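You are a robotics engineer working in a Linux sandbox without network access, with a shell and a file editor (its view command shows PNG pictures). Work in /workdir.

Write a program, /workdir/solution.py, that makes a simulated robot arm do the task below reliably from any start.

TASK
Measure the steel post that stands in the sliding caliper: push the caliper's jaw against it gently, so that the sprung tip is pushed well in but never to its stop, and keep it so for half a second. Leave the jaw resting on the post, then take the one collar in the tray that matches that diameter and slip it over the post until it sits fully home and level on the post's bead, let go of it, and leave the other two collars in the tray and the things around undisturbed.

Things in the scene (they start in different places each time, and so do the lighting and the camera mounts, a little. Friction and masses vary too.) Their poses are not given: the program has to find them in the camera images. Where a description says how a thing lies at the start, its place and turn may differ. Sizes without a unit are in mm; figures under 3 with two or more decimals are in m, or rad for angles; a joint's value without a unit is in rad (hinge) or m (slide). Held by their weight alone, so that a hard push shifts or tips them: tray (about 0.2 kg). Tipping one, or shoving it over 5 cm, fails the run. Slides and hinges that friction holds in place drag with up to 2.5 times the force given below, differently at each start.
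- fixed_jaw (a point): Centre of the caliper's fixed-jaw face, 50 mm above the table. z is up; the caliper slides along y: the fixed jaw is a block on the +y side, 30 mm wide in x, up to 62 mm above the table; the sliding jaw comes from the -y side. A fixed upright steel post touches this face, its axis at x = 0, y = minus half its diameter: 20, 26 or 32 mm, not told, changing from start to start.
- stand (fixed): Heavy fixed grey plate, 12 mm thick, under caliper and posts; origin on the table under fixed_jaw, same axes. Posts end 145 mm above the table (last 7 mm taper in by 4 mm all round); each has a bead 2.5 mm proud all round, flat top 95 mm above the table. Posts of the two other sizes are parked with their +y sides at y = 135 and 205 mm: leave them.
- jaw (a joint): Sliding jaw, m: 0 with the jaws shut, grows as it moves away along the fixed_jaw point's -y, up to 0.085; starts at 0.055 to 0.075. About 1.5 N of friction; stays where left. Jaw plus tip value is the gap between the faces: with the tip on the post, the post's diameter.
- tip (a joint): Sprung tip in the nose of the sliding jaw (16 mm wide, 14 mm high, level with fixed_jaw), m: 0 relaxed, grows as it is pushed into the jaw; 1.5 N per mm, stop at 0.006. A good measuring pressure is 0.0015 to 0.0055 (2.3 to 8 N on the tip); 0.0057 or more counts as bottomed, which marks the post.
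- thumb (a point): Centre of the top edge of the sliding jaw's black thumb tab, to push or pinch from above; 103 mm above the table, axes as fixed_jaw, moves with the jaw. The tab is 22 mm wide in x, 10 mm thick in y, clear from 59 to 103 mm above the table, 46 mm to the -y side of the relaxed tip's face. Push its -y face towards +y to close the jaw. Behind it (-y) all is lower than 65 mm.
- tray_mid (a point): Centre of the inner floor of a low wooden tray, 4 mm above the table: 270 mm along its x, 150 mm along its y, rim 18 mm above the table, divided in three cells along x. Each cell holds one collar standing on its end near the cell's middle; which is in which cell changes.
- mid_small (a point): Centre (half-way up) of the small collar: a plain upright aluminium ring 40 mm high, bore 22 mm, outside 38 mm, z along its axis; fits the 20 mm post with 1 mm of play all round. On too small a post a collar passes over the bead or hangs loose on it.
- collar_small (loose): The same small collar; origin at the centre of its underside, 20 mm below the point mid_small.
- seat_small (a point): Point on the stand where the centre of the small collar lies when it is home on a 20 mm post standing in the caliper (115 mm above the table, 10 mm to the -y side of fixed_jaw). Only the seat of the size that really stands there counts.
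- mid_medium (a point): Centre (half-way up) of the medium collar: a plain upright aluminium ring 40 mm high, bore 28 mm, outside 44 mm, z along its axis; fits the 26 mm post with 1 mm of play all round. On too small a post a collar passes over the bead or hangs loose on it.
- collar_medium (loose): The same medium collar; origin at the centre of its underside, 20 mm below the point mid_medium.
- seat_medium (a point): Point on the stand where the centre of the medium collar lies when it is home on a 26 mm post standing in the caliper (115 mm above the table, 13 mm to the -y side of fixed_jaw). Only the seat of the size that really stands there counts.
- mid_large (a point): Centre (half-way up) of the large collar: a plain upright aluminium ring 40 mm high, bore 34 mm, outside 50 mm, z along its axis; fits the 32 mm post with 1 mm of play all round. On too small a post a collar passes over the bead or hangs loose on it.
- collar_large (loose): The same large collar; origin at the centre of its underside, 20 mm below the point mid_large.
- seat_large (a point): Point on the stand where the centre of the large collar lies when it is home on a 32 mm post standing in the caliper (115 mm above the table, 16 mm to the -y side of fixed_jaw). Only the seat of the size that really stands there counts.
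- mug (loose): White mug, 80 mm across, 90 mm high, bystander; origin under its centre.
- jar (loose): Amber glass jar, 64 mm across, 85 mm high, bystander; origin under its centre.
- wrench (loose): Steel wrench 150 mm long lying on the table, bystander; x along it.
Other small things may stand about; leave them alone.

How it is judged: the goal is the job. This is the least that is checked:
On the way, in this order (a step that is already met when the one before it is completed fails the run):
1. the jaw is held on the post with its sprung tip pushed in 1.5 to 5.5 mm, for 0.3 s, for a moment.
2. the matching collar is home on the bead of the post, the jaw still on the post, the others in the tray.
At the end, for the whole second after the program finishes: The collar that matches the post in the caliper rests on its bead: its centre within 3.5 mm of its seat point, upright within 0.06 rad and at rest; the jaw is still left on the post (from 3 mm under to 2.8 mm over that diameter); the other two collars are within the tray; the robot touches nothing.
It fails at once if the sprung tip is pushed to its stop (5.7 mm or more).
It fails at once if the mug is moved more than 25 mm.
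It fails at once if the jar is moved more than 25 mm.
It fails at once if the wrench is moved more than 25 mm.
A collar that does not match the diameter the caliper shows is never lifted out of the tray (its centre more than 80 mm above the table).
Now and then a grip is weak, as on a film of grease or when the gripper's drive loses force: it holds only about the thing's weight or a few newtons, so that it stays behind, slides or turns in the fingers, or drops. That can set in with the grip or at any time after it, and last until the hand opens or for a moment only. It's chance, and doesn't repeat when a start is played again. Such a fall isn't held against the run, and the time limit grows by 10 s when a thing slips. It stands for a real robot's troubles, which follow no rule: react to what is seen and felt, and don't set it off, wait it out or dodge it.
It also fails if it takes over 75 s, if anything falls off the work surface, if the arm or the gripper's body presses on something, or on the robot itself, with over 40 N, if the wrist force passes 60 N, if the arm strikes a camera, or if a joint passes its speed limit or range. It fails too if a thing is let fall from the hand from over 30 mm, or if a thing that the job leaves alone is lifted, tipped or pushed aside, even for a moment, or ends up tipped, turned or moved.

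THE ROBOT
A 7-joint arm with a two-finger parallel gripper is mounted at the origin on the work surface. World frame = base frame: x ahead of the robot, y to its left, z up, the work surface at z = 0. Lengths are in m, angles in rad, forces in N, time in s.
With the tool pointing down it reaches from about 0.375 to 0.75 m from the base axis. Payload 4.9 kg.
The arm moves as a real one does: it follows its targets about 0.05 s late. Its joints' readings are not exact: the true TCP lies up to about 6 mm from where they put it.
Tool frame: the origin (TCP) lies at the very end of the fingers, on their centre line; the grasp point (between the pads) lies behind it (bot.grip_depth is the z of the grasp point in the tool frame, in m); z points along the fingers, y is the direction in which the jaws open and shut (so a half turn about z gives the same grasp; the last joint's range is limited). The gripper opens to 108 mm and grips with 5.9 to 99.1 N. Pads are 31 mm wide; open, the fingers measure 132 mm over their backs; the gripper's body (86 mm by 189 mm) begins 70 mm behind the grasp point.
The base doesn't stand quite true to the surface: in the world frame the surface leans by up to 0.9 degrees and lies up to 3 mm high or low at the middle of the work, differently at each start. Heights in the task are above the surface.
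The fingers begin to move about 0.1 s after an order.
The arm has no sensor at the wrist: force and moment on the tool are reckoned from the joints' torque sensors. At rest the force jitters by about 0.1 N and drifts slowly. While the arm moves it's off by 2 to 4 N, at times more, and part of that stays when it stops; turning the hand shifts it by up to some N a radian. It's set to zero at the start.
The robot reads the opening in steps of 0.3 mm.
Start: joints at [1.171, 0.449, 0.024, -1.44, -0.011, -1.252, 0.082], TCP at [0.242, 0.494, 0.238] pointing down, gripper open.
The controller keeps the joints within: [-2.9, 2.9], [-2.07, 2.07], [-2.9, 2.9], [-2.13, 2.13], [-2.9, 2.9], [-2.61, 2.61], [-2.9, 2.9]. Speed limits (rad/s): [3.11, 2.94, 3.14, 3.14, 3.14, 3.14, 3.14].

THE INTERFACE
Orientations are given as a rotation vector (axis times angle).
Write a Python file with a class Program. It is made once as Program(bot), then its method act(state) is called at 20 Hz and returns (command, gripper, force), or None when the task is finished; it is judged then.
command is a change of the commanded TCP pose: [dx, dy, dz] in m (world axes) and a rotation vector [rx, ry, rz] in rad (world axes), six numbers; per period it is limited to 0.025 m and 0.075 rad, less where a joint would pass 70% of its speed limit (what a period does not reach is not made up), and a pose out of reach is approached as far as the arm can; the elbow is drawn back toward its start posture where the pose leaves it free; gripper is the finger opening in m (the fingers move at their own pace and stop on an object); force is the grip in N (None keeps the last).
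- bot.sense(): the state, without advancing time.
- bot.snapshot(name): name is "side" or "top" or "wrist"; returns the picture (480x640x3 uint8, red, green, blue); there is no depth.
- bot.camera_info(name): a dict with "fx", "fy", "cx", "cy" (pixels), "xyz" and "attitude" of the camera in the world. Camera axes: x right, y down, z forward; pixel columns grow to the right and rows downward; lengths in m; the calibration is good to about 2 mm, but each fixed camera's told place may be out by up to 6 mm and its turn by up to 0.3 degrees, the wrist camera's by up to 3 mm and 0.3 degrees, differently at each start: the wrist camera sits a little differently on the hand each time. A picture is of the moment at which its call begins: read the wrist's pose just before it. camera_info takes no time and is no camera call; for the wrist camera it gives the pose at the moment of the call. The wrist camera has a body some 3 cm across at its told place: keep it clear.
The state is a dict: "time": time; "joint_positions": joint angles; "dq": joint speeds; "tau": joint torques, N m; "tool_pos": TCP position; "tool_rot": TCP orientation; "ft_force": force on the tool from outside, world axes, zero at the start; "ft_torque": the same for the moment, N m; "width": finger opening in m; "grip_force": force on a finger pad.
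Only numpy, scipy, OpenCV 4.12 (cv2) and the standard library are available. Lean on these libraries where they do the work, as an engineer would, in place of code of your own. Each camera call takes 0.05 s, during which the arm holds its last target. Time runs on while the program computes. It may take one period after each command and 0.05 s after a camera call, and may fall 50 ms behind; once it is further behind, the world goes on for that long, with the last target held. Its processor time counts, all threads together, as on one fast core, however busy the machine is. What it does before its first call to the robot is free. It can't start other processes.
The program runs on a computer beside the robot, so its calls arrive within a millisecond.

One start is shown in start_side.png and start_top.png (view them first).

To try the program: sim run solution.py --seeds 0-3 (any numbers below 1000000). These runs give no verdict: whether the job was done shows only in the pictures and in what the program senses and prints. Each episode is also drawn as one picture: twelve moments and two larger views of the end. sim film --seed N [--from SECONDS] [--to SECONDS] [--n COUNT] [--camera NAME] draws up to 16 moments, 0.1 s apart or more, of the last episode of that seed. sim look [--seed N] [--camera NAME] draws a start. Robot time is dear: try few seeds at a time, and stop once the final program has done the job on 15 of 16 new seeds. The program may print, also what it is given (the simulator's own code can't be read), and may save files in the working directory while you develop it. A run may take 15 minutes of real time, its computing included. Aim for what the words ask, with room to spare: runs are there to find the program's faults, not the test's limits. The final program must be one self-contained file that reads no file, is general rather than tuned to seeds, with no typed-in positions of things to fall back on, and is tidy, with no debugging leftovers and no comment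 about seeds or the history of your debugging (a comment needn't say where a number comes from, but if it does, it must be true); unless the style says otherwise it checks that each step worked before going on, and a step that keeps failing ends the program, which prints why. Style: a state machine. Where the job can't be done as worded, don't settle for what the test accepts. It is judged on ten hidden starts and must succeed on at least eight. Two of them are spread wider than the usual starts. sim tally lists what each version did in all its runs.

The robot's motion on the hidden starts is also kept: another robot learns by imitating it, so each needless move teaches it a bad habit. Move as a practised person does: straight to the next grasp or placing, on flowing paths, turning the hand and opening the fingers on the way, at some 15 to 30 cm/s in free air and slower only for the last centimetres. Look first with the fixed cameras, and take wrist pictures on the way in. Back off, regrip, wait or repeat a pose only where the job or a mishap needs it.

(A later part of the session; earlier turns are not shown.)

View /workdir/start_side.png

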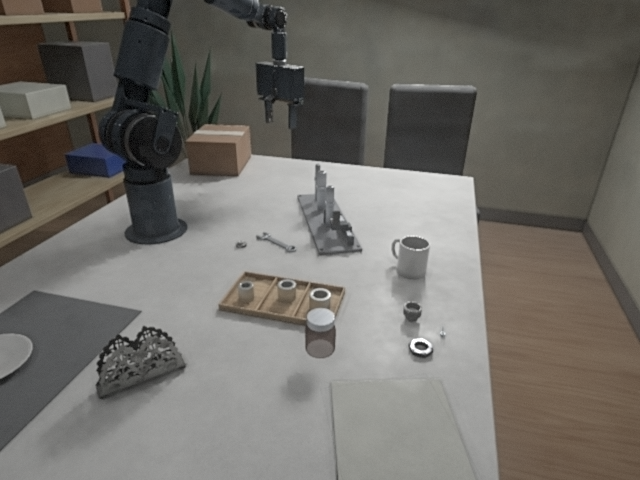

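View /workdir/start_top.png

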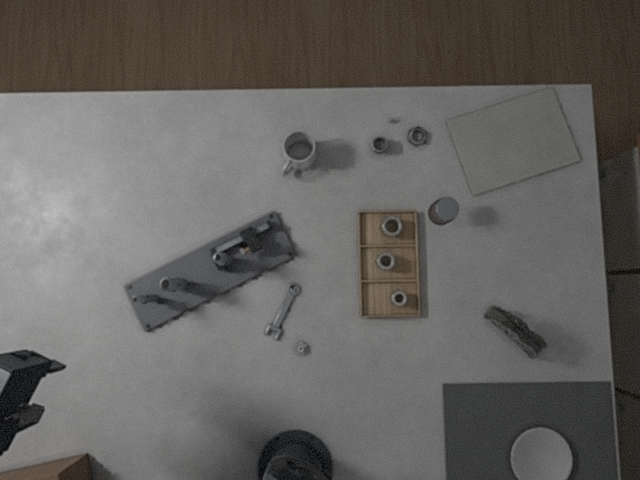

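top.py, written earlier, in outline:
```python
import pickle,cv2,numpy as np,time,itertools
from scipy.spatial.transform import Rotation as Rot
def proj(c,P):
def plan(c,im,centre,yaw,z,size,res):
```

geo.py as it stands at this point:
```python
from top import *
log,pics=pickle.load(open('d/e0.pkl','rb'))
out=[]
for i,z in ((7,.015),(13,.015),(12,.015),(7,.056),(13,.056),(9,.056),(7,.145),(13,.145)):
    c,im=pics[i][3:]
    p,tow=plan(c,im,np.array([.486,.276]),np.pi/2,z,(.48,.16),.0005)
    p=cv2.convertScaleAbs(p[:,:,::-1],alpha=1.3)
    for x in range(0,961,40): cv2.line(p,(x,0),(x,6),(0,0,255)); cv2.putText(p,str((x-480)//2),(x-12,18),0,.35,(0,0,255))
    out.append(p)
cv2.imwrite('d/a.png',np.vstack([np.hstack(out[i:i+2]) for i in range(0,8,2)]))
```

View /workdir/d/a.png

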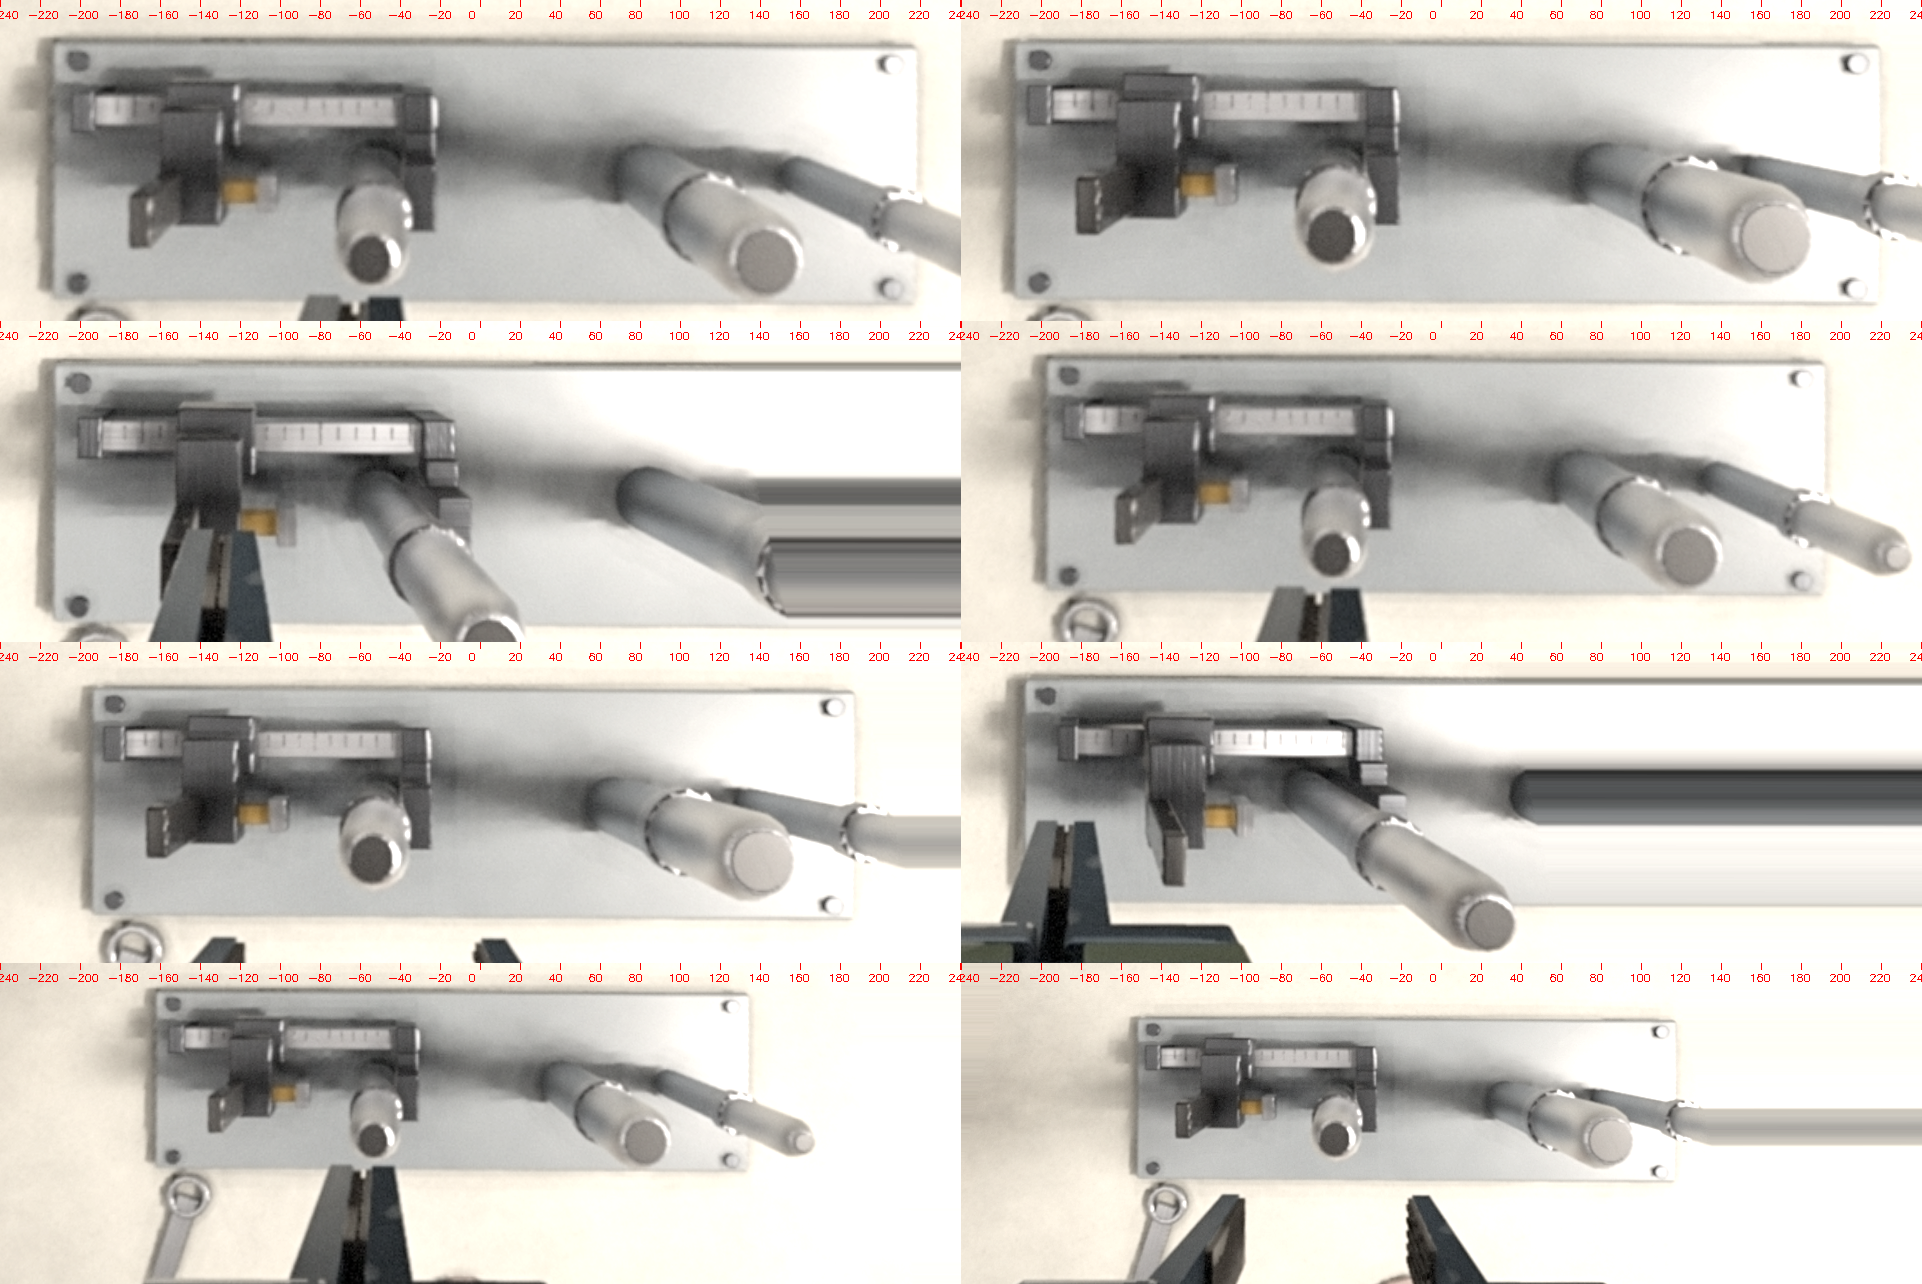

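```bash
cd /workdir; cat > geo.py <<'E'
from top import *
from scipy.optimize import least_squares
log,pics=pickle.load(open('d/e0.pkl','rb'))
def ring_map(g,r):
    g=cv2.GaussianBlur(g,(0,0),1.2)
    gx,gy=cv2.Sobel(g,-1,1,0)/8,cv2.Sobel(g,-1,0,1)/8
    m=np.hypot(gx,gy);w=1/(m*(m+.02)+1e-9)
    n=int(r+4);y,x=np.mgrid[-n:n+1,-n:n+1].astype('f4');rr=np.hypot(x,y)+1e-6
    k=np.exp(-.5*((rr-r)/1.)**2);k/=k.sum()
    return cv2.filter2D((gx*gx-gy*gy)*w,-1,k*(x*x-y*y)/rr**2)+cv2.filter2D(2*gx*gy*w,-1,k*2*x*y/rr**2)
np.set_printoptions(precision=2,suppress=True)
F={'b0':(.486+.056,.276-.201,.015,.0045),'b1':(.486-.056,.276-.201,.015,.0045),'b2':(.486+.054,.276+.206,.015,.0045),'b3':(.486-.058,.276+.206,.015,.0045),'p':(.486-.005,.276-.052,.145,.009),'p2':(.486-.006,.276+.081,.145,.012)}
for n,(x,y,z,r) in F.items():
    obs=[]
    for i in (4,5,6,7,8,9,12,13):
        c,im=pics[i][3:]
        uv=proj(c,np.array([x,y,z]))
        if not(10<uv[0]<630 and 5<uv[1]<335):continue
        g=np.log(im.astype('f4').mean(2)+10)
        p,tow=plan(c,g,np.array([x,y]),0,z,(.05,.05),.0005)
        b=max((cv2.minMaxLoc(ring_map(p,rr/.0005)[35:66,35:66])[1::2]+(rr,) for rr in r+np.arange(-1,1.1,.25)*1e-3))
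        w=tow(np.array(b[1])+35);print(n,i,'%.2f %.2f'%(b[0],b[2]*1e3),w*1e3)
        if b[0]>.3:obs.append((c,proj(c,np.r_[w,z])))
    s=least_squares(lambda P:np.concatenate([proj(c,P)-u for c,u in obs]),[x,y,z],loss='soft_l1');print('   ',s.x*1e3,s.fun)
E
python3 geo.py
```

```text
b0 4 0.77 5.50 [538.  74.]
b0 5 0.77 5.50 [536.5  74.5]
b0 6 0.76 5.50 [535.5  75. ]
b0 7 0.70 5.50 [536.  75.]
b0 8 0.65 5.50 [534.5  75.5]
b0 9 0.67 5.50 [534.5  75.5]
b0 12 0.65 5.50 [535.   75.5]
b0 13 0.68 5.50 [536.   75.5]
    [535.69  76.34  18.74] [-0.62  1.43 -0.03  0.6   0.2  -0.01 -0.03  0.57 -0.54 -0.91 -0.74 -1.
  0.27 -0.36  0.88  0.27]
b1 4 0.77 5.50 [427.   73.5]
b1 5 0.78 5.25 [425.5  74. ]
b1 6 0.79 5.25 [425.   74.5]
b1 7 0.78 5.25 [424.5  75. ]
b1 8 0.29 5.25 [431.5  78. ]
b1 9 0.26 3.50 [427.   79.5]
b1 12 0.81 5.25 [423.5  75.5]
b1 13 0.77 5.50 [425.  75.]
    [426.82  77.41  21.22] [ 0.12  0.66  0.01 -0.01 -0.3   0.06 -0.11 -0.15 -0.23 -0.31  0.32  0.03]
b2 5 0.50 5.50 [535.5 479. ]
b2 6 0.49 3.50 [534.5 482. ]
b2 7 0.48 3.50 [534.  482.5]
b2 13 0.55 3.75 [534.5 484.5]
    [534.74 473.15  29.94] [-0.54 -0.21  0.39  0.45  0.18  0.44 -0.02 -0.68]
b3 4 0.58 5.50 [425.5 477. ]
b3 5 0.45 5.50 [424. 479.]
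b3 6 0.42 5.50 [423.  479.5]
b3 7 0.46 5.50 [422.5 480. ]
b3 13 0.47 3.50 [421.5 484. ]
    [426.41 473.6   27.36] [ 0.3   0.14  0.08  0.25 -0.92  0.35 -0.98  0.34  0.98 -1.15]
p 4 0.68 8.00 [482. 218.]
p 5 0.75 8.00 [479.5 219.5]
p 6 0.79 8.00 [477.5 221.5]
p 7 0.79 8.00 [477. 222.]
p 8 0.73 8.00 [476. 226.]
p 9 0.71 8.00 [474.5 228.5]
p 12 0.80 8.00 [475. 226.]
p 13 0.79 8.00 [477.5 222.5]
    [479.7  222.09 153.48] [-0.54  2.16 -0.5   0.99  0.2   0.08  0.05 -0.01 -0.72 -0.58 -0.98 -0.82
  0.7   0.12  0.92 -0.38]
p2 4 0.75 11.00 [482.  353.5]
p2 5 0.72 11.00 [479.  355.5]
p2 6 0.67 11.00 [477.  357.5]
p2 7 0.66 11.00 [476.5 358.5]
p2 13 0.50 11.00 [476. 361.]
    [480.01 353.52 156.29] [ 0.36  1.81 -0.3   0.4  -0.58 -0.04 -0.34  0.11  0.19 -2.29]
```

```bash
cd /workdir; cat > solution.py <<'E'
"""Measure the post with the caliper, then slip the matching collar over it."""
import itertools

import cv2
import numpy as np
from scipy.optimize import least_squares
from scipy.spatial.transform import Rotation

cv2.setNumThreads(1)

PERIOD = 0.05
UP = np.array([0.0, 0.0, 1.0])

# Stand and caliper, in the stand's frame (origin on the table under the fixed jaw's face).
DIAMETERS = (0.020, 0.026, 0.032)
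PLATE_SIZE, PLATE_MID_Y, PLATE_TOP = (0.128, 0.424), 0.040, 0.012
BOLTS = np.array([[x, y, 0.015] for y in (-0.158, 0.238) for x in (-0.054, 0.054)])
BOLT_RADIUS = 0.005
POST_TOP, BEAD_TOP, POST_CHAMFER = 0.145, 0.095, 0.005
STEM_TOP, TIP_HEAD = 0.055, 0.008       # the tip's brass stem, and the steel head before it
TAB_BACK = 0.051                        # from the relaxed tip's face to the face that is pushed
TIP_STIFFNESS = 1500.0
TIP_AIM, TIP_GOOD = 0.0035, (0.0025, 0.0045)

# Tray and collars.
TRAY_SIZE, TRAY_FLOOR, TRAY_RIM = (0.278, 0.158), 0.004, 0.018
CELL_PITCH = 0.090
COLLAR_HEIGHT = 0.040

# Hand.
FINGER = 0.012                          # thickness of one finger
PUSH_HEIGHT = 0.088
GRIP_BELOW_TOP = 0.022                  # finger ends below the collar's top
GRIP_FORCE = 35.0
FREE_SPEED, ACCEL, TURN_RATE = 0.26, 0.7, 0.9


class Failure(Exception):
    """A step cannot be done."""


def about_z(yaw):
    return Rotation.from_rotvec(yaw * UP)


def pointing_down(yaw):
    """Hand orientation with the fingers down and the camera's side facing along yaw."""
    return about_z(yaw) * Rotation.from_rotvec([np.pi, 0.0, 0.0])


def collar_radii(diameter):
    return diameter / 2 + 0.001, diameter / 2 + 0.009


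# ---------------------------------------------------------------- pictures

class Shot:
    """One picture with its camera pose and the robot's state at that moment."""
    LOG = np.log(np.arange(256, dtype=np.float32) + 12)

    def __init__(self, bot, name):
        self.state, info = bot.sense(), bot.camera_info(name)
        self.rgb = bot.snapshot(name)
        self.log = cv2.LUT(self.rgb, self.LOG)
        self.eye = np.asarray(info["xyz"])
        self.axes = Rotation.from_rotvec(info["attitude"]).as_matrix()
        self.focal = np.array([info["fx"], info["fy"]])
        self.middle = np.array([info["cx"], info["cy"]])

    def pixel(self, points):
        local = (points - self.eye) @ self.axes
        return local[..., :2] / local[..., 2:] * self.focal + self.middle

    def on_plane(self, pixels, point, normal=UP):
        """Where the rays through pixels meet a plane."""
        flat = (pixels - self.middle) / self.focal
        rays = flat @ self.axes[:, :2].T + self.axes[:, 2]
        return self.eye + rays * ((point - self.eye) @ normal / (rays @ normal))[..., None]

    def clear_of_hand(self, point, half_span):
        """Whether a wrist picture shows the point, given how far out the fingers reach."""
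        u, v = self.pixel(point)
        beside_fingers = abs(u - self.middle[0] - 9) > 3.0 * self.focal[0] * 2 * half_span + 30
        return 20 < u < 620 and 20 < v < (315 if beside_fingers else 250)

    def plan(self, image, centre, size, step, turn=Rotation.identity()):
        """Square-on view of a plane through centre, and the map from its (column, row) to points."""
        count = 2 * np.round(np.asarray(size) / step / 2).astype(int) + 1
        across = turn.as_matrix()[:, :2].T

        def point(cell):
            return centre + (np.asarray(cell) - (count - 1) / 2) * step @ across

        corners = np.float32([[0, 0], [1, 0], [1, 1], [0, 1]] * (count - 1))
        warp = cv2.getPerspectiveTransform(corners, np.float32(self.pixel(point(corners))))
        view = cv2.warpPerspective(image, warp, tuple(count.tolist()), borderMode=cv2.BORDER_REPLICATE,
                                   flags=cv2.INTER_LINEAR | cv2.WARP_INVERSE_MAP)
        return view, point


def peak(score):
    """Highest value of a score map and its (column, row), to a fraction of a cell."""
    _, best, _, (col, row) = cv2.minMaxLoc(score)
    top, left = max(row - 2, 0), max(col - 2, 0)
    patch = score[top:row + 3, left:col + 3]
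    m = cv2.moments(np.maximum(patch - best + 0.2 * abs(best) + 1e-6, 0))
    return best, np.array([left + m["m10"] / m["m00"], top + m["m01"] / m["m00"]])


def circle_map(shot, centre, radii, reach, step, turn=Rotation.identity()):
    """How well concentric circular edges, light or dark, fit at each place within reach (-1 to 1)."""
    rim = int(max(radii) / step) + 4
    view, point = shot.plan(shot.log, centre, [2 * (reach + rim * step)] * 2, step, turn)
    view = cv2.GaussianBlur(view, (0, 0), 1.1)
    gx, gy = (cv2.Sobel(view, -1, *order, scale=1 / 8) for order in ((1, 0), (0, 1)))
    xx, yy, xy = (gx * gx).mean(2), (gy * gy).mean(2), (gx * gy).mean(2)
    strength = np.sqrt(xx + yy)
    weight = 1 / (strength * (strength + 0.02) + 1e-9)
    y, x = np.mgrid[-rim:rim + 1, -rim:rim + 1]
    band = sum(np.exp(-0.5 * (np.hypot(x, y) - r / step) ** 2) for r in radii)
    kernel = band / band.sum() * np.exp(2j * np.arctan2(y, x))
    score = (cv2.matchTemplate((xx - yy) * weight, np.float32(kernel.real), cv2.TM_CCORR)
             + cv2.matchTemplate(2 * xy * weight, np.float32(kernel.imag), cv2.TM_CCORR))
    return score, lambda cell: point(np.asarray(cell) + rim)


def find_circle(shot, centre, radii, reach, step, turn=Rotation.identity()):
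    score, point = circle_map(shot, centre, radii, reach, step, turn)
    best, cell = peak(score)
    return best, point(cell)


def fit_ring(shot, centre, radii, turn=Rotation.identity(), hinge=None):
    """Refine a ring's centre in 3D from its edges, and its tilt about hinge if that is given.

    Returns the centre, the ring's orientation and the share of the edges that agree.
    """
    angle = np.tile(np.linspace(0, 2 * np.pi, 64, endpoint=False), len(radii))
    radius = np.repeat(radii, 64)
    spokes = np.column_stack([np.cos(angle), np.sin(angle), 0 * angle])
    hinge = np.zeros(3) if hinge is None else hinge
    image = cv2.GaussianBlur(shot.log, (0, 0), 0.7)
    for reach in (0.003, 0.0015):
        offsets = np.linspace(-reach, reach, 31)
        rays = (radius[:, None] + offsets)[..., None] * turn.apply(spokes)[:, None]
        pixels = np.float32(shot.pixel(centre + rays))
        slope = np.linalg.norm(np.gradient(cv2.remap(image, pixels, None, cv2.INTER_CUBIC), axis=1), axis=2)
        at = cv2.blur(slope, (5, 1)).argmax(1)
        inside = (at > 0) & (at < len(offsets) - 1)
        edges, wanted = pixels[np.arange(len(at)), at][inside], radius[inside]

        def misfit(p):
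            mid = centre + p[:3] * 1e-3
            normal = (Rotation.from_rotvec(hinge * p[3] * 0.05) * turn).apply(UP)
            error = np.linalg.norm(shot.on_plane(edges, mid, normal) - mid, axis=1) - wanted
            return np.r_[error * 1e3, 0.01 * p]

        fit = least_squares(misfit, np.zeros(4), loss="cauchy", f_scale=0.4, max_nfev=8)
        centre, turn = centre + fit.x[:3] * 1e-3, Rotation.from_rotvec(hinge * fit.x[3] * 0.05) * turn
    return centre, turn, np.sum(np.abs(fit.fun[:-4]) < 0.6) / len(radius)


def warmth(rgb):
    """How much redder than blue a picture is, whatever its brightness: wood and brass stand out."""
    rgb = np.float32(rgb)
    return (rgb[..., 0] - rgb[..., 2]) / (rgb.sum(-1) + 30)


# ---------------------------------------------------------------- the things in the scene

WORK_MIDDLE, WORK_SIZE = np.array([0.5, 0.0, 0.0]), (0.9, 1.3)


class Stand:
    """The stand's pose: first from overhead, then from its bolts as the wrist camera sees them."""

    def __init__(self, shot):
        grey = cv2.GaussianBlur(shot.log.mean(2), (0, 0), 0.8)
        coarse = max((self.match_plate(shot, grey, WORK_MIDDLE, (1.2, 1.2), yaw, 0.006)
                      for yaw in np.radians(np.arange(-90, 90, 3))), key=lambda m: m[0])
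        score, middle, yaw = max((self.match_plate(shot, grey, coarse[1], (0.2, 0.5), coarse[2] + change, 0.002)
                                  for change in np.radians(np.arange(-3, 3.1, 0.5))), key=lambda m: m[0])
        if coarse[0] < 0.12:
            raise Failure("the stand is not in the overhead picture")
        plate, _ = shot.plan(grey, middle + PLATE_TOP * UP, (0.09, 0.38), 0.002, about_z(yaw))
        near, far = np.array_split(plate, 2)
        if near.mean() > far.mean():        # the dark caliper lies on the -y half
            yaw -= np.copysign(np.pi, yaw)
        self.yaw, self.turn = yaw, about_z(yaw)
        self.origin = middle - self.turn.apply([0, PLATE_MID_Y, 0])
        self.sightings = []

    @staticmethod
    def match_plate(shot, grey, centre, size, yaw, step):
        """Best place for a dark rectangle of the plate's size that is turned by yaw."""
        view, point = shot.plan(grey, centre + PLATE_TOP * UP, size, step, about_z(yaw))
        half_x, half_y = (round(side / 2 / step) for side in PLATE_SIZE)
        gx = cv2.blur(np.clip(cv2.Sobel(view, -1, 1, 0, scale=0.25), -0.25, 0.25), (1, 2 * half_y - 3))
        gy = cv2.blur(np.clip(cv2.Sobel(view, -1, 0, 1, scale=0.25), -0.25, 0.25), (2 * half_x - 3, 1))
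        sides = np.array([np.roll(gx, -half_x, 1), -np.roll(gx, half_x, 1),
                          np.roll(gy, -half_y, 0), -np.roll(gy, half_y, 0)])
        score, cell = peak(sides.min(0) + sides[:2].mean(0))
        return score, point(cell) - PLATE_TOP * UP, yaw

    def world(self, local):
        return self.origin + self.turn.apply(local)

    def local(self, world):
        return self.turn.inv().apply(world - self.origin)

    def fixed(self):
        return len({bolt for _, bolt, _ in self.sightings}) >= 3

    def refine(self, shot):
        """Add the bolts seen in a wrist picture and fit the pose to all of them."""
        reach = 0.008 if self.fixed() else 0.024
        for pair in ((0, 1), (2, 3)):
            if not all(shot.clear_of_hand(self.world(BOLTS[i]), FINGER) for i in pair):
                continue
            maps = [circle_map(shot, self.world(BOLTS[i]), [BOLT_RADIUS], reach, 0.0007) for i in pair]
            _, cell = peak(sum(cv2.dilate(score, np.ones((5, 5))) for score, _ in maps))
            for i, (_, point) in zip(pair, maps):
                score, place = find_circle(shot, point(cell), [BOLT_RADIUS], 0.004, 0.0006)
                if score > 0.3:
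                    self.sightings.append((shot, i, shot.pixel(place)))
        if not self.fixed():
            return

        def pose(p):
            return self.origin + p[:3], about_z(self.yaw + p[3]) * Rotation.from_rotvec([p[4], 0, 0])

        def misfit(p):
            origin, turn = pose(p)
            bolts = origin + turn.apply(BOLTS)
            return np.concatenate([s.pixel(bolts[i]) - seen for s, i, seen in self.sightings] + [p[4:] / 0.01])

        p = least_squares(misfit, np.zeros(5), loss="soft_l1", x_scale=0.01, max_nfev=15).x
        self.origin, self.turn = pose(p)
        self.yaw += p[3]

    def read_caliper(self, shot):
        """Gap between the caliper's faces and the length of brass stem that shows, or None."""
        step = 0.00025
        view, point = shot.plan(shot.rgb, self.world([0, -0.064, STEM_TOP]), (0.03, 0.1), step, self.turn)
        view = cv2.GaussianBlur(np.float32(view), (0, 0), 1.5)
        warm = warmth(view)
        best, (col, row) = peak(cv2.blur(warm, (28, 28)))
        if best - np.median(warm) < 0.06:
            return None
        col, row = round(col), round(row)
        strip = view[:, max(col - 10, 0):col + 11].mean(1)
        tint = np.median(strip[:, 0] / (strip[:, 2] + 1))
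        brass = strip[:, 0] - tint * strip[:, 2]
        ends = []
        for way in (-1, 1):
            run = brass[row::way]
            rough = np.argmax(run < 0.4 * run[0])
            if rough < 4:
                return None
            half = 0.5 * run[max(rough - 12, 0):rough].max()
            i = np.flatnonzero(run[:rough + 1] >= half)[-1]
            if i + 1 >= len(run):
                return None
            ends.append(row + way * (i + np.clip((run[i] - half) / (run[i] - run[i + 1] + 1e-9), 0, 1)))
        return -self.local(point([col, ends[1]]))[1] - TIP_HEAD, (ends[1] - ends[0]) * step

    def find_post_top(self, shots, diameter):
        """Centre of the post's flat top from several wrist pictures, or None."""
        guess = self.world([0, -diameter / 2, POST_TOP])
        seen = []
        for shot in shots:
            score, place = find_circle(shot, guess, [diameter / 2 - POST_CHAMFER], 0.006, 0.0004)
            print("  post", round(shot.state["time"], 2), round(score, 2), np.round((place - guess) * 1e3, 1))  # DBG
            if score > 0.4:
                seen.append((shot, shot.pixel(place)))
        if not seen:
            return None

        def misfit(p):
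            return np.concatenate([s.pixel(guess + p) - pixel for s, pixel in seen] + [p[2:] / 0.002])

        return guess + least_squares(misfit, np.zeros(3), loss="soft_l1", x_scale=0.001).x


class Tray:
    """The tray's pose and the top centre of each collar, from overhead."""

    def __init__(self, shot):
        step = 0.002
        warm = cv2.GaussianBlur(warmth(shot.rgb), (0, 0), 0.7)
        view, point = shot.plan(warm, WORK_MIDDLE + TRAY_RIM * UP, WORK_SIZE, step)
        wood = cv2.morphologyEx(np.uint8(view > np.median(view) + 0.06), cv2.MORPH_OPEN, np.ones((3, 3)))
        outlines, _ = cv2.findContours(wood, cv2.RETR_LIST, cv2.CHAIN_APPROX_SIMPLE)

        def size_error(box):
            return np.abs(np.sort(box[1])[::-1] * step - TRAY_SIZE).sum()

        box = min(map(cv2.minAreaRect, outlines), key=size_error, default=None)
        if box is None or size_error(box) > 0.09:
            raise Failure("the tray is not in the overhead picture")
        yaw = np.radians(box[2] + 90 * (box[1][0] < box[1][1]))
        self.yaw = (yaw + np.pi / 2) % np.pi - np.pi / 2
        self.middle = point(box[0]) - TRAY_RIM * UP
        cells = [self.middle + about_z(self.yaw).apply([k * CELL_PITCH, 0, TRAY_FLOOR + COLLAR_HEIGHT])
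                 for k in (-1, 0, 1)]
        found = [{d: self.match_collar(shot, warm, cell, d) for d in DIAMETERS} for cell in cells]
        order = max(itertools.permutations(DIAMETERS), key=lambda o: sum(f[d][0] for f, d in zip(found, o)))
        print("  tray", np.round([[f[d][0] for d in DIAMETERS] for f in found], 2).tolist(), order)  # DBG
        self.collars = {d: f[d][1] for f, d in zip(found, order)}

    def match_collar(self, shot, warm, cell, diameter):
        """Best place in a cell for a grey ring of this size on wood."""
        step, rim = 0.001, 29
        view, point = shot.plan(warm, cell, (0.11, 0.14), step, about_z(self.yaw))
        distance = np.hypot(*np.mgrid[-rim:rim + 1, -rim:rim + 1]) * step
        inner, outer = collar_radii(diameter)
        ring = cv2.GaussianBlur(np.float32((distance < inner) | (distance > outer)), (0, 0), 2.5)
        score, at = peak(cv2.matchTemplate(view, ring, cv2.TM_CCOEFF_NORMED))
        return score, point(at + rim)


# ---------------------------------------------------------------- motion

class Path:
    """A timed move from rest to rest through rounded corners; it can be re-aimed on the way.

    Each leg is (end point, speed, radius of the corner at that end).
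    """

    def __init__(self, start, rot, legs, end_rot=None, turn_span=(0.0, 1.0)):
        corners = [start] + [np.asarray(leg[0]) for leg in legs]
        points, speeds = [start], [0.0]
        for i, (end, speed, radius) in enumerate(legs, 1):
            following = corners[min(i + 1, len(legs))]
            back, ahead = points[-1] - end, following - end
            radius = min(radius, 0.95 * np.linalg.norm(back), 0.9 * np.linalg.norm(ahead))
            enter, leave = (end + radius * v / (np.linalg.norm(v) + 1e-12) for v in (back, ahead))
            u = np.linspace(0, 1, 61)[1:, None]
            points += list(points[-1] + u * (enter - points[-1]))
            if radius > 0:
                points += list((1 - u) ** 2 * enter + 2 * u * (1 - u) * end + u ** 2 * leave)
            speeds += [speed] * (len(points) - len(speeds))
        self.points = np.array(points)
        chords = np.diff(self.points, axis=0)
        lengths = np.linalg.norm(chords, axis=1) + 1e-9
        bend = np.linalg.norm(np.diff(chords / lengths[:, None], axis=0), axis=1) / lengths[1:]
        square = np.minimum(np.square(speeds), np.r_[0, ACCEL / (bend + 1e-9), 0])
        gain = 2 * ACCEL * np.r_[0, np.cumsum(lengths)]
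        square = np.minimum.accumulate(square - gain) + gain
        square = np.minimum.accumulate((square + gain)[::-1])[::-1] - gain
        speed = np.sqrt(np.maximum(square, 1e-12))
        self.times = np.r_[0, np.cumsum(2 * lengths / (speed[1:] + speed[:-1]))]
        self.rot, self.turn_span = rot, turn_span
        self.swing = np.zeros(3) if end_rot is None else (end_rot * rot.inv()).as_rotvec()
        turn_time = 1.5 * np.linalg.norm(self.swing) / TURN_RATE / (turn_span[1] - turn_span[0])
        self.times *= max(1.0, turn_time / self.times[-1])
        self.clock, self.end = 0.0, self.points[-1]
        self.shift, self.wanted_shift = np.zeros(3), np.zeros(3)

    def aim(self, end):
        self.wanted_shift = end - self.end

    def time_left(self):
        return self.times[-1] - self.clock

    def done(self):
        return self.time_left() <= 0 and np.linalg.norm(self.wanted_shift - self.shift) < 3e-4

    def advance(self, dt):
        self.clock += dt
        change = (self.wanted_shift - self.shift) * min(1.0, dt / 0.15)
        self.shift = self.shift + change * min(1.0, 0.08 * dt / (np.linalg.norm(change) + 1e-12))
        u = np.interp(self.clock / self.times[-1], self.turn_span, (0, 1))
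        return (np.array([np.interp(self.clock, self.times, axis) for axis in self.points.T]) + self.shift,
                Rotation.from_rotvec(self.swing * u * u * (3 - 2 * u)) * self.rot)


# ---------------------------------------------------------------- the job

class Program:
    """State machine: each state is a generator that yields once a period and returns the next state."""

    def __init__(self, bot):
        self.bot = bot
        self.steps = self.run()
        self.state = self.pos = self.rot = self.path = None
        self.opening, self.force = 0.0, GRIP_FORCE
        self.stretch = 0.0
        self.tries = {}

    def act(self, state):
        self.state = state
        if self.pos is None:
            self.pos, self.rot = np.array(state["tool_pos"]), Rotation.from_rotvec(state["tool_rot"])
        pos, rot = self.pos, self.rot
        if next(self.steps, "finished") == "finished":
            return None
        return np.r_[self.pos - pos, (self.rot * rot.inv()).as_rotvec()], self.opening, self.force

    def run(self):
        step = self.survey
        try:
            while step:
                print("%.2f" % self.state["time"], step.__name__)  # DBG
                self.tag = step.__name__  # DBG
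                step = yield from step()
            print("Done: the collar is home on the %.0f mm post." % (self.diameter * 1e3))
        except Failure as why:
            print("Stopped in %s: %s." % (step.__name__, why))

    # ---- helpers

    def retry(self, why, limit=3):
        self.tries[why] = self.tries.get(why, 0) + 1
        if self.tries[why] > limit:
            raise Failure(why)
        print("Trying again:", why)

    def plan(self, legs, rot=None, turn_span=(0.0, 1.0)):
        self.path = Path(self.pos, self.rot, legs, rot, turn_span)

    def tick(self, look=False):
        """Follow the path for a period, then take a wrist picture if asked.

        The arm holds its target during a picture, so the steps before and after it are made longer.
        """
        extra = PERIOD / 2 if look else 0.0
        self.pos, self.rot = self.path.advance(PERIOD + self.stretch + extra)
        self.stretch = extra
        yield
        return Shot(self.bot, "wrist") if look else None

    def follow(self):
        while not self.path.done():
            yield from self.tick()

    def follow_until(self, condition):
        while not self.path.done() and not condition():
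            yield from self.tick()

    def wait(self, seconds):
        for _ in range(round(seconds / PERIOD)):
            yield

    # ---- measuring

    def survey(self):
        shot = Shot(self.bot, "top")
        self.stand, self.tray = Stand(shot), Tray(shot)
        print("  stand", self.stand.origin, self.stand.yaw, "tray", self.tray.middle, self.tray.yaw, self.bot.sense()["time"])  # DBG
        yield from ()
        return self.reach_tab

    def behind_tab(self, gap, clearance=0.0):
        """Where the shut fingers are when the jaw shows this gap."""
        return self.stand.world([0, -(gap + TAB_BACK + FINGER + clearance), PUSH_HEIGHT])

    def reach_tab(self):
        stand, gap = self.stand, None
        goal = self.behind_tab(0.070, 0.010)
        self.plan([(goal + 0.125 * UP, FREE_SPEED, 0.075), (goal + 0.025 * UP, FREE_SPEED, 0), (goal, 0.1, 0)],
                  pointing_down(stand.yaw), (0.0, 0.6))
        self.post_shots = []
        for distance in (0.26, 0.21, 0.17, 0.135, 0.10, 0.06):
            yield from self.follow_until(lambda: np.linalg.norm(self.pos - goal) < distance + 0.02)
            shot = yield from self.tick(look=True)
            stand.refine(shot)
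            self.post_shots.append(shot)
            reading = stand.read_caliper(shot) if stand.fixed() else None
            print("  ", len(stand.sightings), np.round(stand.origin * 1e3, 1), round(stand.yaw, 3), reading)  # DBG
            if reading:
                gap = reading[0]
            goal = self.behind_tab(gap or 0.075, 0.010)
            self.path.aim(goal)
        if gap is None:
            raise Failure("the wrist camera does not find the caliper")
        yield from self.follow()
        self.gap = gap
        return self.close_jaw

    def close_jaw(self):
        stand = self.stand
        along = stand.turn.apply([0, 1, 0])
        self.plan([(self.behind_tab(max(DIAMETERS) + 0.006), 0.04, 0),
                   (self.behind_tab(min(DIAMETERS) - 0.010), 0.010, 0)])
        stems, drags = [], []
        while not self.path.done():
            shot = yield from self.tick(look=True)
            gap, stem = stand.read_caliper(shot)
            push = -shot.state["ft_force"] @ along
            print("   t %.2f y %.2f gap %.2f stem %.2f F %.2f" % (shot.state["time"], stand.local(shot.state["tool_pos"])[1] * 1e3, gap * 1e3, stem * 1e3, push))  # DBG
            if gap > max(DIAMETERS) + 0.002:
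                stems.append(stem)
                drags.append(push)
                continue
            self.free_stem = np.median(stems[-5:])
            tip = self.free_stem - stem
            if tip > 0.001 or push - np.median(drags[-5:]) > 6:
                self.plan([(self.pos + along * (TIP_AIM - tip - (self.pos - shot.state["tool_pos"]) @ along), 0.008, 0)])
                yield from self.follow()
                return self.hold
        raise Failure("the jaw meets no post")

    def hold(self):
        stand = self.stand
        along = stand.turn.apply([0, 1, 0])
        gaps = []
        for _ in range(7):
            shot = yield from self.tick(look=True)
            gap, stem = stand.read_caliper(shot)
            gaps.append(gap)
            print("   t %.2f y %.2f gap %.2f tip %.2f F %.2f" % (shot.state["time"], stand.local(shot.state["tool_pos"])[1] * 1e3, gap * 1e3, (self.free_stem - stem) * 1e3, -shot.state["ft_force"] @ along))  # DBG
        self.diameter = min(DIAMETERS, key=lambda d: abs(d - np.median(gaps)))
        self.post = stand.find_post_top(self.post_shots + [shot], self.diameter)
        print("  D", self.diameter, stand.local(self.post) * 1e3)  # DBG
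        return self.reach_collar

    # ---- the collar

    def reach_collar(self):
        stand = self.stand
        radii = collar_radii(self.diameter)
        top = self.tray.collars[self.diameter]
        goal = top - GRIP_BELOW_TOP * UP
        eased = self.pos + stand.turn.apply([0, -0.004, 0])
        clear = eased + stand.turn.apply([0, -0.012, 0])
        self.plan([(eased, 0.012, 0), (clear, 0.06, 0.008), (clear + 0.06 * UP, FREE_SPEED, 0.04),
                   (goal + 0.125 * UP, FREE_SPEED, 0.07), (goal + 0.03 * UP, FREE_SPEED, 0), (goal, 0.07, 0)],
                  pointing_down(self.tray.yaw), (0.3, 0.75))
        yield from self.follow_until(lambda: np.linalg.norm(self.pos - eased) > 0.006)
        shot = yield from self.tick(look=True)
        gap, stem = stand.read_caliper(shot)
        print("   left: gap %.2f tip %.2f" % (gap * 1e3, (self.free_stem - stem) * 1e3))  # DBG
        yield from self.follow_until(lambda: self.pos[2] > clear[2] + 0.04)
        self.opening = 2 * radii[1] + 0.022
        for distance in (0.15, 0.11, 0.07):
            yield from self.follow_until(lambda: np.linalg.norm(self.pos - goal) < distance + 0.02)
            shot = yield from self.tick(look=True)
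            found = {d: find_circle(shot, top, collar_radii(d), 0.022, 0.001) for d in DIAMETERS}
            centre, _, share = fit_ring(shot, found[self.diameter][1], radii)
            print("  collar", [round(f[0], 2) for f in found.values()], np.round(centre * 1e3, 1), np.round((centre - top) * 1e3, 1), share)  # DBG
            if share > 0.5:
                top = centre
                goal = top - GRIP_BELOW_TOP * UP
                self.path.aim(goal)
        yield from self.follow()
        self.top = top
        return self.grip

    def grip(self):
        self.opening = 0.0
        for _ in range(20):
            yield
            print("   w %.1f f %.1f" % (self.state["width"] * 1e3, self.state["grip_force"]))  # DBG
            if self.state["grip_force"] > 0.7 * GRIP_FORCE:
                break
        return self.carry

    def see_held(self, shot):
        hand = Rotation.from_rotvec(shot.state["tool_rot"])
        tcp = shot.state["tool_pos"]
        radii = collar_radii(self.diameter)
        score, centre = find_circle(shot, tcp + hand.apply([0, 0, -GRIP_BELOW_TOP]), radii, 0.012, 0.0007)
        centre, turn, share = fit_ring(shot, centre, radii, hinge=hand.apply([0, 1, 0]))
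        held = hand.inv().apply(centre - tcp)
        print("  held %.2f" % score, np.round(held * 1e3, 1), np.round(np.degrees(hand.inv().apply(turn.as_rotvec())), 1), share, shot.state["width"], shot.state["grip_force"])  # DBG
        return held

    def carry(self):
        stand = self.stand
        end_rot = pointing_down(stand.yaw)
        held = np.array([0, 0, -GRIP_BELOW_TOP])

        def seat():
            return self.post + (BEAD_TOP - POST_TOP + COLLAR_HEIGHT) * UP - end_rot.apply(held)

        goal = seat()
        over = goal + 0.088 * UP
        self.plan([(np.r_[self.pos[:2], over[2]], FREE_SPEED, 0.10), (over, FREE_SPEED, 0.028),
                   (goal + 0.040 * UP, 0.035, 0), (goal + 0.006 * UP, 0.05, 0), (goal - 0.006 * UP, 0.012, 0)],
                  end_rot, (0.1, 0.4))
        start = self.pos
        yield from self.follow_until(lambda: self.pos[2] > start[2] + 0.02)
        shot = yield from self.tick(look=True)
        held = self.see_held(shot)
        for distance in (0.13, 0.085, 0.05, 0.01):
            yield from self.follow_until(lambda: np.linalg.norm((self.pos - goal)[:2]) < distance + 0.02)
            shot = yield from self.tick(look=True)
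            held = self.see_held(shot)
            again = stand.find_post_top([shot], self.diameter)
            self.path.aim(seat() - 0.006 * UP)
        self.seat = seat()
        return self.insert

    def insert(self):
        yield from self.follow_until(lambda: self.pos[2] < self.seat[2] + 0.062)
        base = []
        while not self.path.done():
            yield from self.tick()
            height = self.state["tool_pos"][2] - self.seat[2]
            if height > 0.053 or not base:
                base.append(self.state["ft_force"])
            force = self.state["ft_force"] - np.mean(base, axis=0)
            print("   h %.1f" % (height * 1e3), np.round(force, 1), np.round((self.state["tool_pos"] - self.seat)[:2] * 1e3, 1), np.round((self.pos - self.seat)[:2] * 1e3, 1))  # DBG
            side = force * [1, 1, 0]
            size = np.linalg.norm(side)
            if size > 3:
                self.path.wanted_shift = self.path.shift + side / size * min((size - 3) * 1.5e-4, 0.002)
            if force[2] > 7:
                break
        return self.release

    def release(self):
        self.pos = np.r_[self.pos[:2], self.state["tool_pos"][2]]
        self.opening = 2 * collar_radii(self.diameter)[1] + 0.022
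        yield from self.wait(0.3)
        self.plan([(self.pos + 0.07 * UP, 0.15, 0)])
        yield from self.follow()
        shot = yield from self.tick(look=True)
        radii = collar_radii(self.diameter)
        home = self.post + (BEAD_TOP - POST_TOP + COLLAR_HEIGHT) * UP
        score, centre = find_circle(shot, home, radii, 0.012, 0.0007)
        centre, turn, share = fit_ring(shot, centre, radii)
        print("  end %.2f" % score, np.round((centre - home) * 1e3, 1), share)  # DBG
        return None
E
cat > harness.py <<'E'


import os, pickle, time
_Inner = Program
class _Rec:
    def __init__(s, bot): s.b=bot; s.pics=[]; s.grip_depth=bot.grip_depth; s.prog=None
    def sense(s): return s.b.sense()
    def camera_info(s,n): return s.b.camera_info(n)
    def snapshot(s,n):
        st=s.b.sense();c=s.b.camera_info(n);im=s.b.snapshot(n);s.pics.append((getattr(s.prog,'tag',''),n,st,c,im));return im
class Program:
    def __init__(s,bot): s.r=_Rec(bot); s.p=_Inner(s.r); s.r.prog=s.p; s.log=[]; s.hook=globals().get('HOOK')
    def act(s,st):
        try:
            out=s.p.act(st)
            if s.hook and out is not None: out=s.hook(s.p,st,out)
        except Exception:
            import traceback; print(traceback.format_exc()); out=None
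        s.log.append((getattr(s.p,'tag',''),dict(st),s.p.pos.copy()))
        if out is None or (int(st['time']/.05+.5)%200 in(0,1) and st['time']>25):
            if not hasattr(s,'k'): s.k=len([f for f in os.listdir('d') if f.startswith('e')])
            pickle.dump((s.log,s.r.pics),open('d/e%d.pkl'%s.k,'wb')); print('saved',s.k)
        return out
E
cat > go.sh <<'E'
cat solution.py $2 harness.py > dev.py; sim run dev.py --seeds $1
E
cat > off.py <<'E'
import pickle,numpy as np,cv2,time
from solution import *
np.set_printoptions(precision=3,suppress=True,linewidth=200)
class FB:
    def __init__(s,st,c,im): s.st,s.c,s.im=st,c,im
    def sense(s):return s.st
    def camera_info(s,n):return s.c
    def snapshot(s,n):return s.im
def shot(st,c,im): return Shot(FB(st,c,im),'')
def load(k):
    log,pics=pickle.load(open('d/e%d.pkl'%k,'rb'))
    out=[]
    for t,n,st,c,im in pics:
        s=shot(st,c,im);s.tag=t;s.name=n;out.append(s)
    return log,out
def sheet(ims,cols,f='d/a.png'):
    ims=list(ims)
    while len(ims)%cols: ims.append(ims[0]*0)
    cv2.imwrite(f,np.vstack([np.hstack(ims[i:i+cols]) for i in range(0,len(ims),cols)])[:,:,::-1])
E
cat > t1.py <<'E'
from off import *
ims=[]
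for k in range(12):
    d=pickle.load(open('d/g%d.pkl'%k,'rb'));s=shot(d['st'],*d['top']);t=time.time()
    S=Stand(s);T=Tray(s);print(S.origin,S.yaw,T.middle,T.yaw,time.time()-t)
    im=s.rgb.copy()
    for b in BOLTS: cv2.circle(im,tuple(s.pixel(S.world(b)).round().astype(int).tolist()),4,(255,0,0) if b[1]<0 else (0,255,0))
    for D,p in T.collars.items(): cv2.putText(im,str(int(D*1e3)),tuple(s.pixel(p).round().astype(int).tolist()),0,.4,(0,255,255))
    ims.append(im[100:380,40:480])
sheet(ims,4)
E
python3 t1.py
```

View /workdir/d/a.png

```text
  tray [[0.47, 0.84, 0.92], [0.91, 0.65, 0.23], [0.86, 0.91, 0.6]] (0.032, 0.02, 0.026)
[0.485 0.19  0.   ] -3.1328660073298216 [ 0.496 -0.176  0.   ] 0.26984914173380714 0.2033836841583252
  tray [[0.9, 0.62, 0.2], [0.51, 0.86, 0.9], [0.88, 0.87, 0.54]] (0.02, 0.032, 0.026)
[0.493 0.134 0.   ] 0.2356194490192345 [ 0.447 -0.288  0.   ] -0.009615209957676285 0.14416885375976562
  tray [[0.85, 0.55, 0.17], [0.53, 0.86, 0.88], [0.88, 0.86, 0.52]] (0.02, 0.032, 0.026)
[0.487 0.24  0.   ] 0.12217304763960307 [ 0.568 -0.15   0.   ] 0.14888994627430518 0.14254236221313477
  tray [[0.6, 0.89, 0.85], [0.9, 0.85, 0.49], [0.83, 0.55, 0.17]] (0.032, 0.026, 0.02)
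[0.51  0.278 0.   ] -0.3490658503988659 [ 0.59  -0.201  0.   ] -0.139095971628457 0.1426830291748047
  tray [[0.86, 0.91, 0.59], [0.93, 0.65, 0.23], [0.51, 0.86, 0.9]] (0.026, 0.02, 0.032)
[0.588 0.199 0.   ] 0.12217304763960307 [ 0.524 -0.133  0.   ] 0.25994016846313794 0.1438581943511963
  tray [[0.9, 0.63, 0.18], [0.86, 0.9, 0.58], [0.51, 0.85, 0.89]] (0.02, 0.026, 0.032)
[0.507 0.184 0.   ] 0.5323254218582705 [ 0.554 -0.258  0.   ] 0.1746722085244441 0.14824295043945312
  tray [[0.86, 0.85, 0.5], [0.86, 0.57, 0.16], [0.55, 0.85, 0.86]] (0.026, 0.02, 0.032)
[0.648 0.222 0.   ] 0.0174532925199433 [ 0.549 -0.243  0.   ] -0.21866896131309765 0.14316821098327637
  tray [[0.89, 0.89, 0.54], [0.89, 0.61, 0.18], [0.54, 0.87, 0.88]] (0.026, 0.02, 0.032)
[0.593 0.291 0.   ] -0.4188790204786391 [ 0.484 -0.162  0.   ] 0.06731387662051791 0.14679574966430664
  tray [[0.86, 0.89, 0.57], [0.88, 0.59, 0.17], [0.57, 0.87, 0.86]] (0.026, 0.02, 0.032)
[0.557 0.245 0.   ] -0.15707963267948966 [ 0.486 -0.177  0.   ] -0.21608502926544837 0.14621973037719727
  tray [[0.49, 0.85, 0.9], [0.88, 0.86, 0.52], [0.87, 0.58, 0.35]] (0.032, 0.026, 0.02)
[0.517 0.262 0.   ] 0.3490658503988659 [ 0.576 -0.125  0.   ] 0.16514866124253658 0.1661837100982666
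  tray [[0.91, 0.64, 0.23], [0.47, 0.84, 0.9], [0.88, 0.88, 0.54]] (0.02, 0.032, 0.026)
[0.533 0.293 0.   ] -0.008726646259971648 [ 0.563 -0.241  0.   ] 0.08550529752609037 0.14947175979614258
  tray [[0.86, 0.87, 0.53], [0.87, 0.6, 0.27], [0.6, 0.86, 0.83]] (0.026, 0.02, 0.032)
[0.677 0.148 0.   ] -0.296705972839036 [ 0.51  -0.147  0.   ] -0.1171087805107085 0.14110803604125977
```

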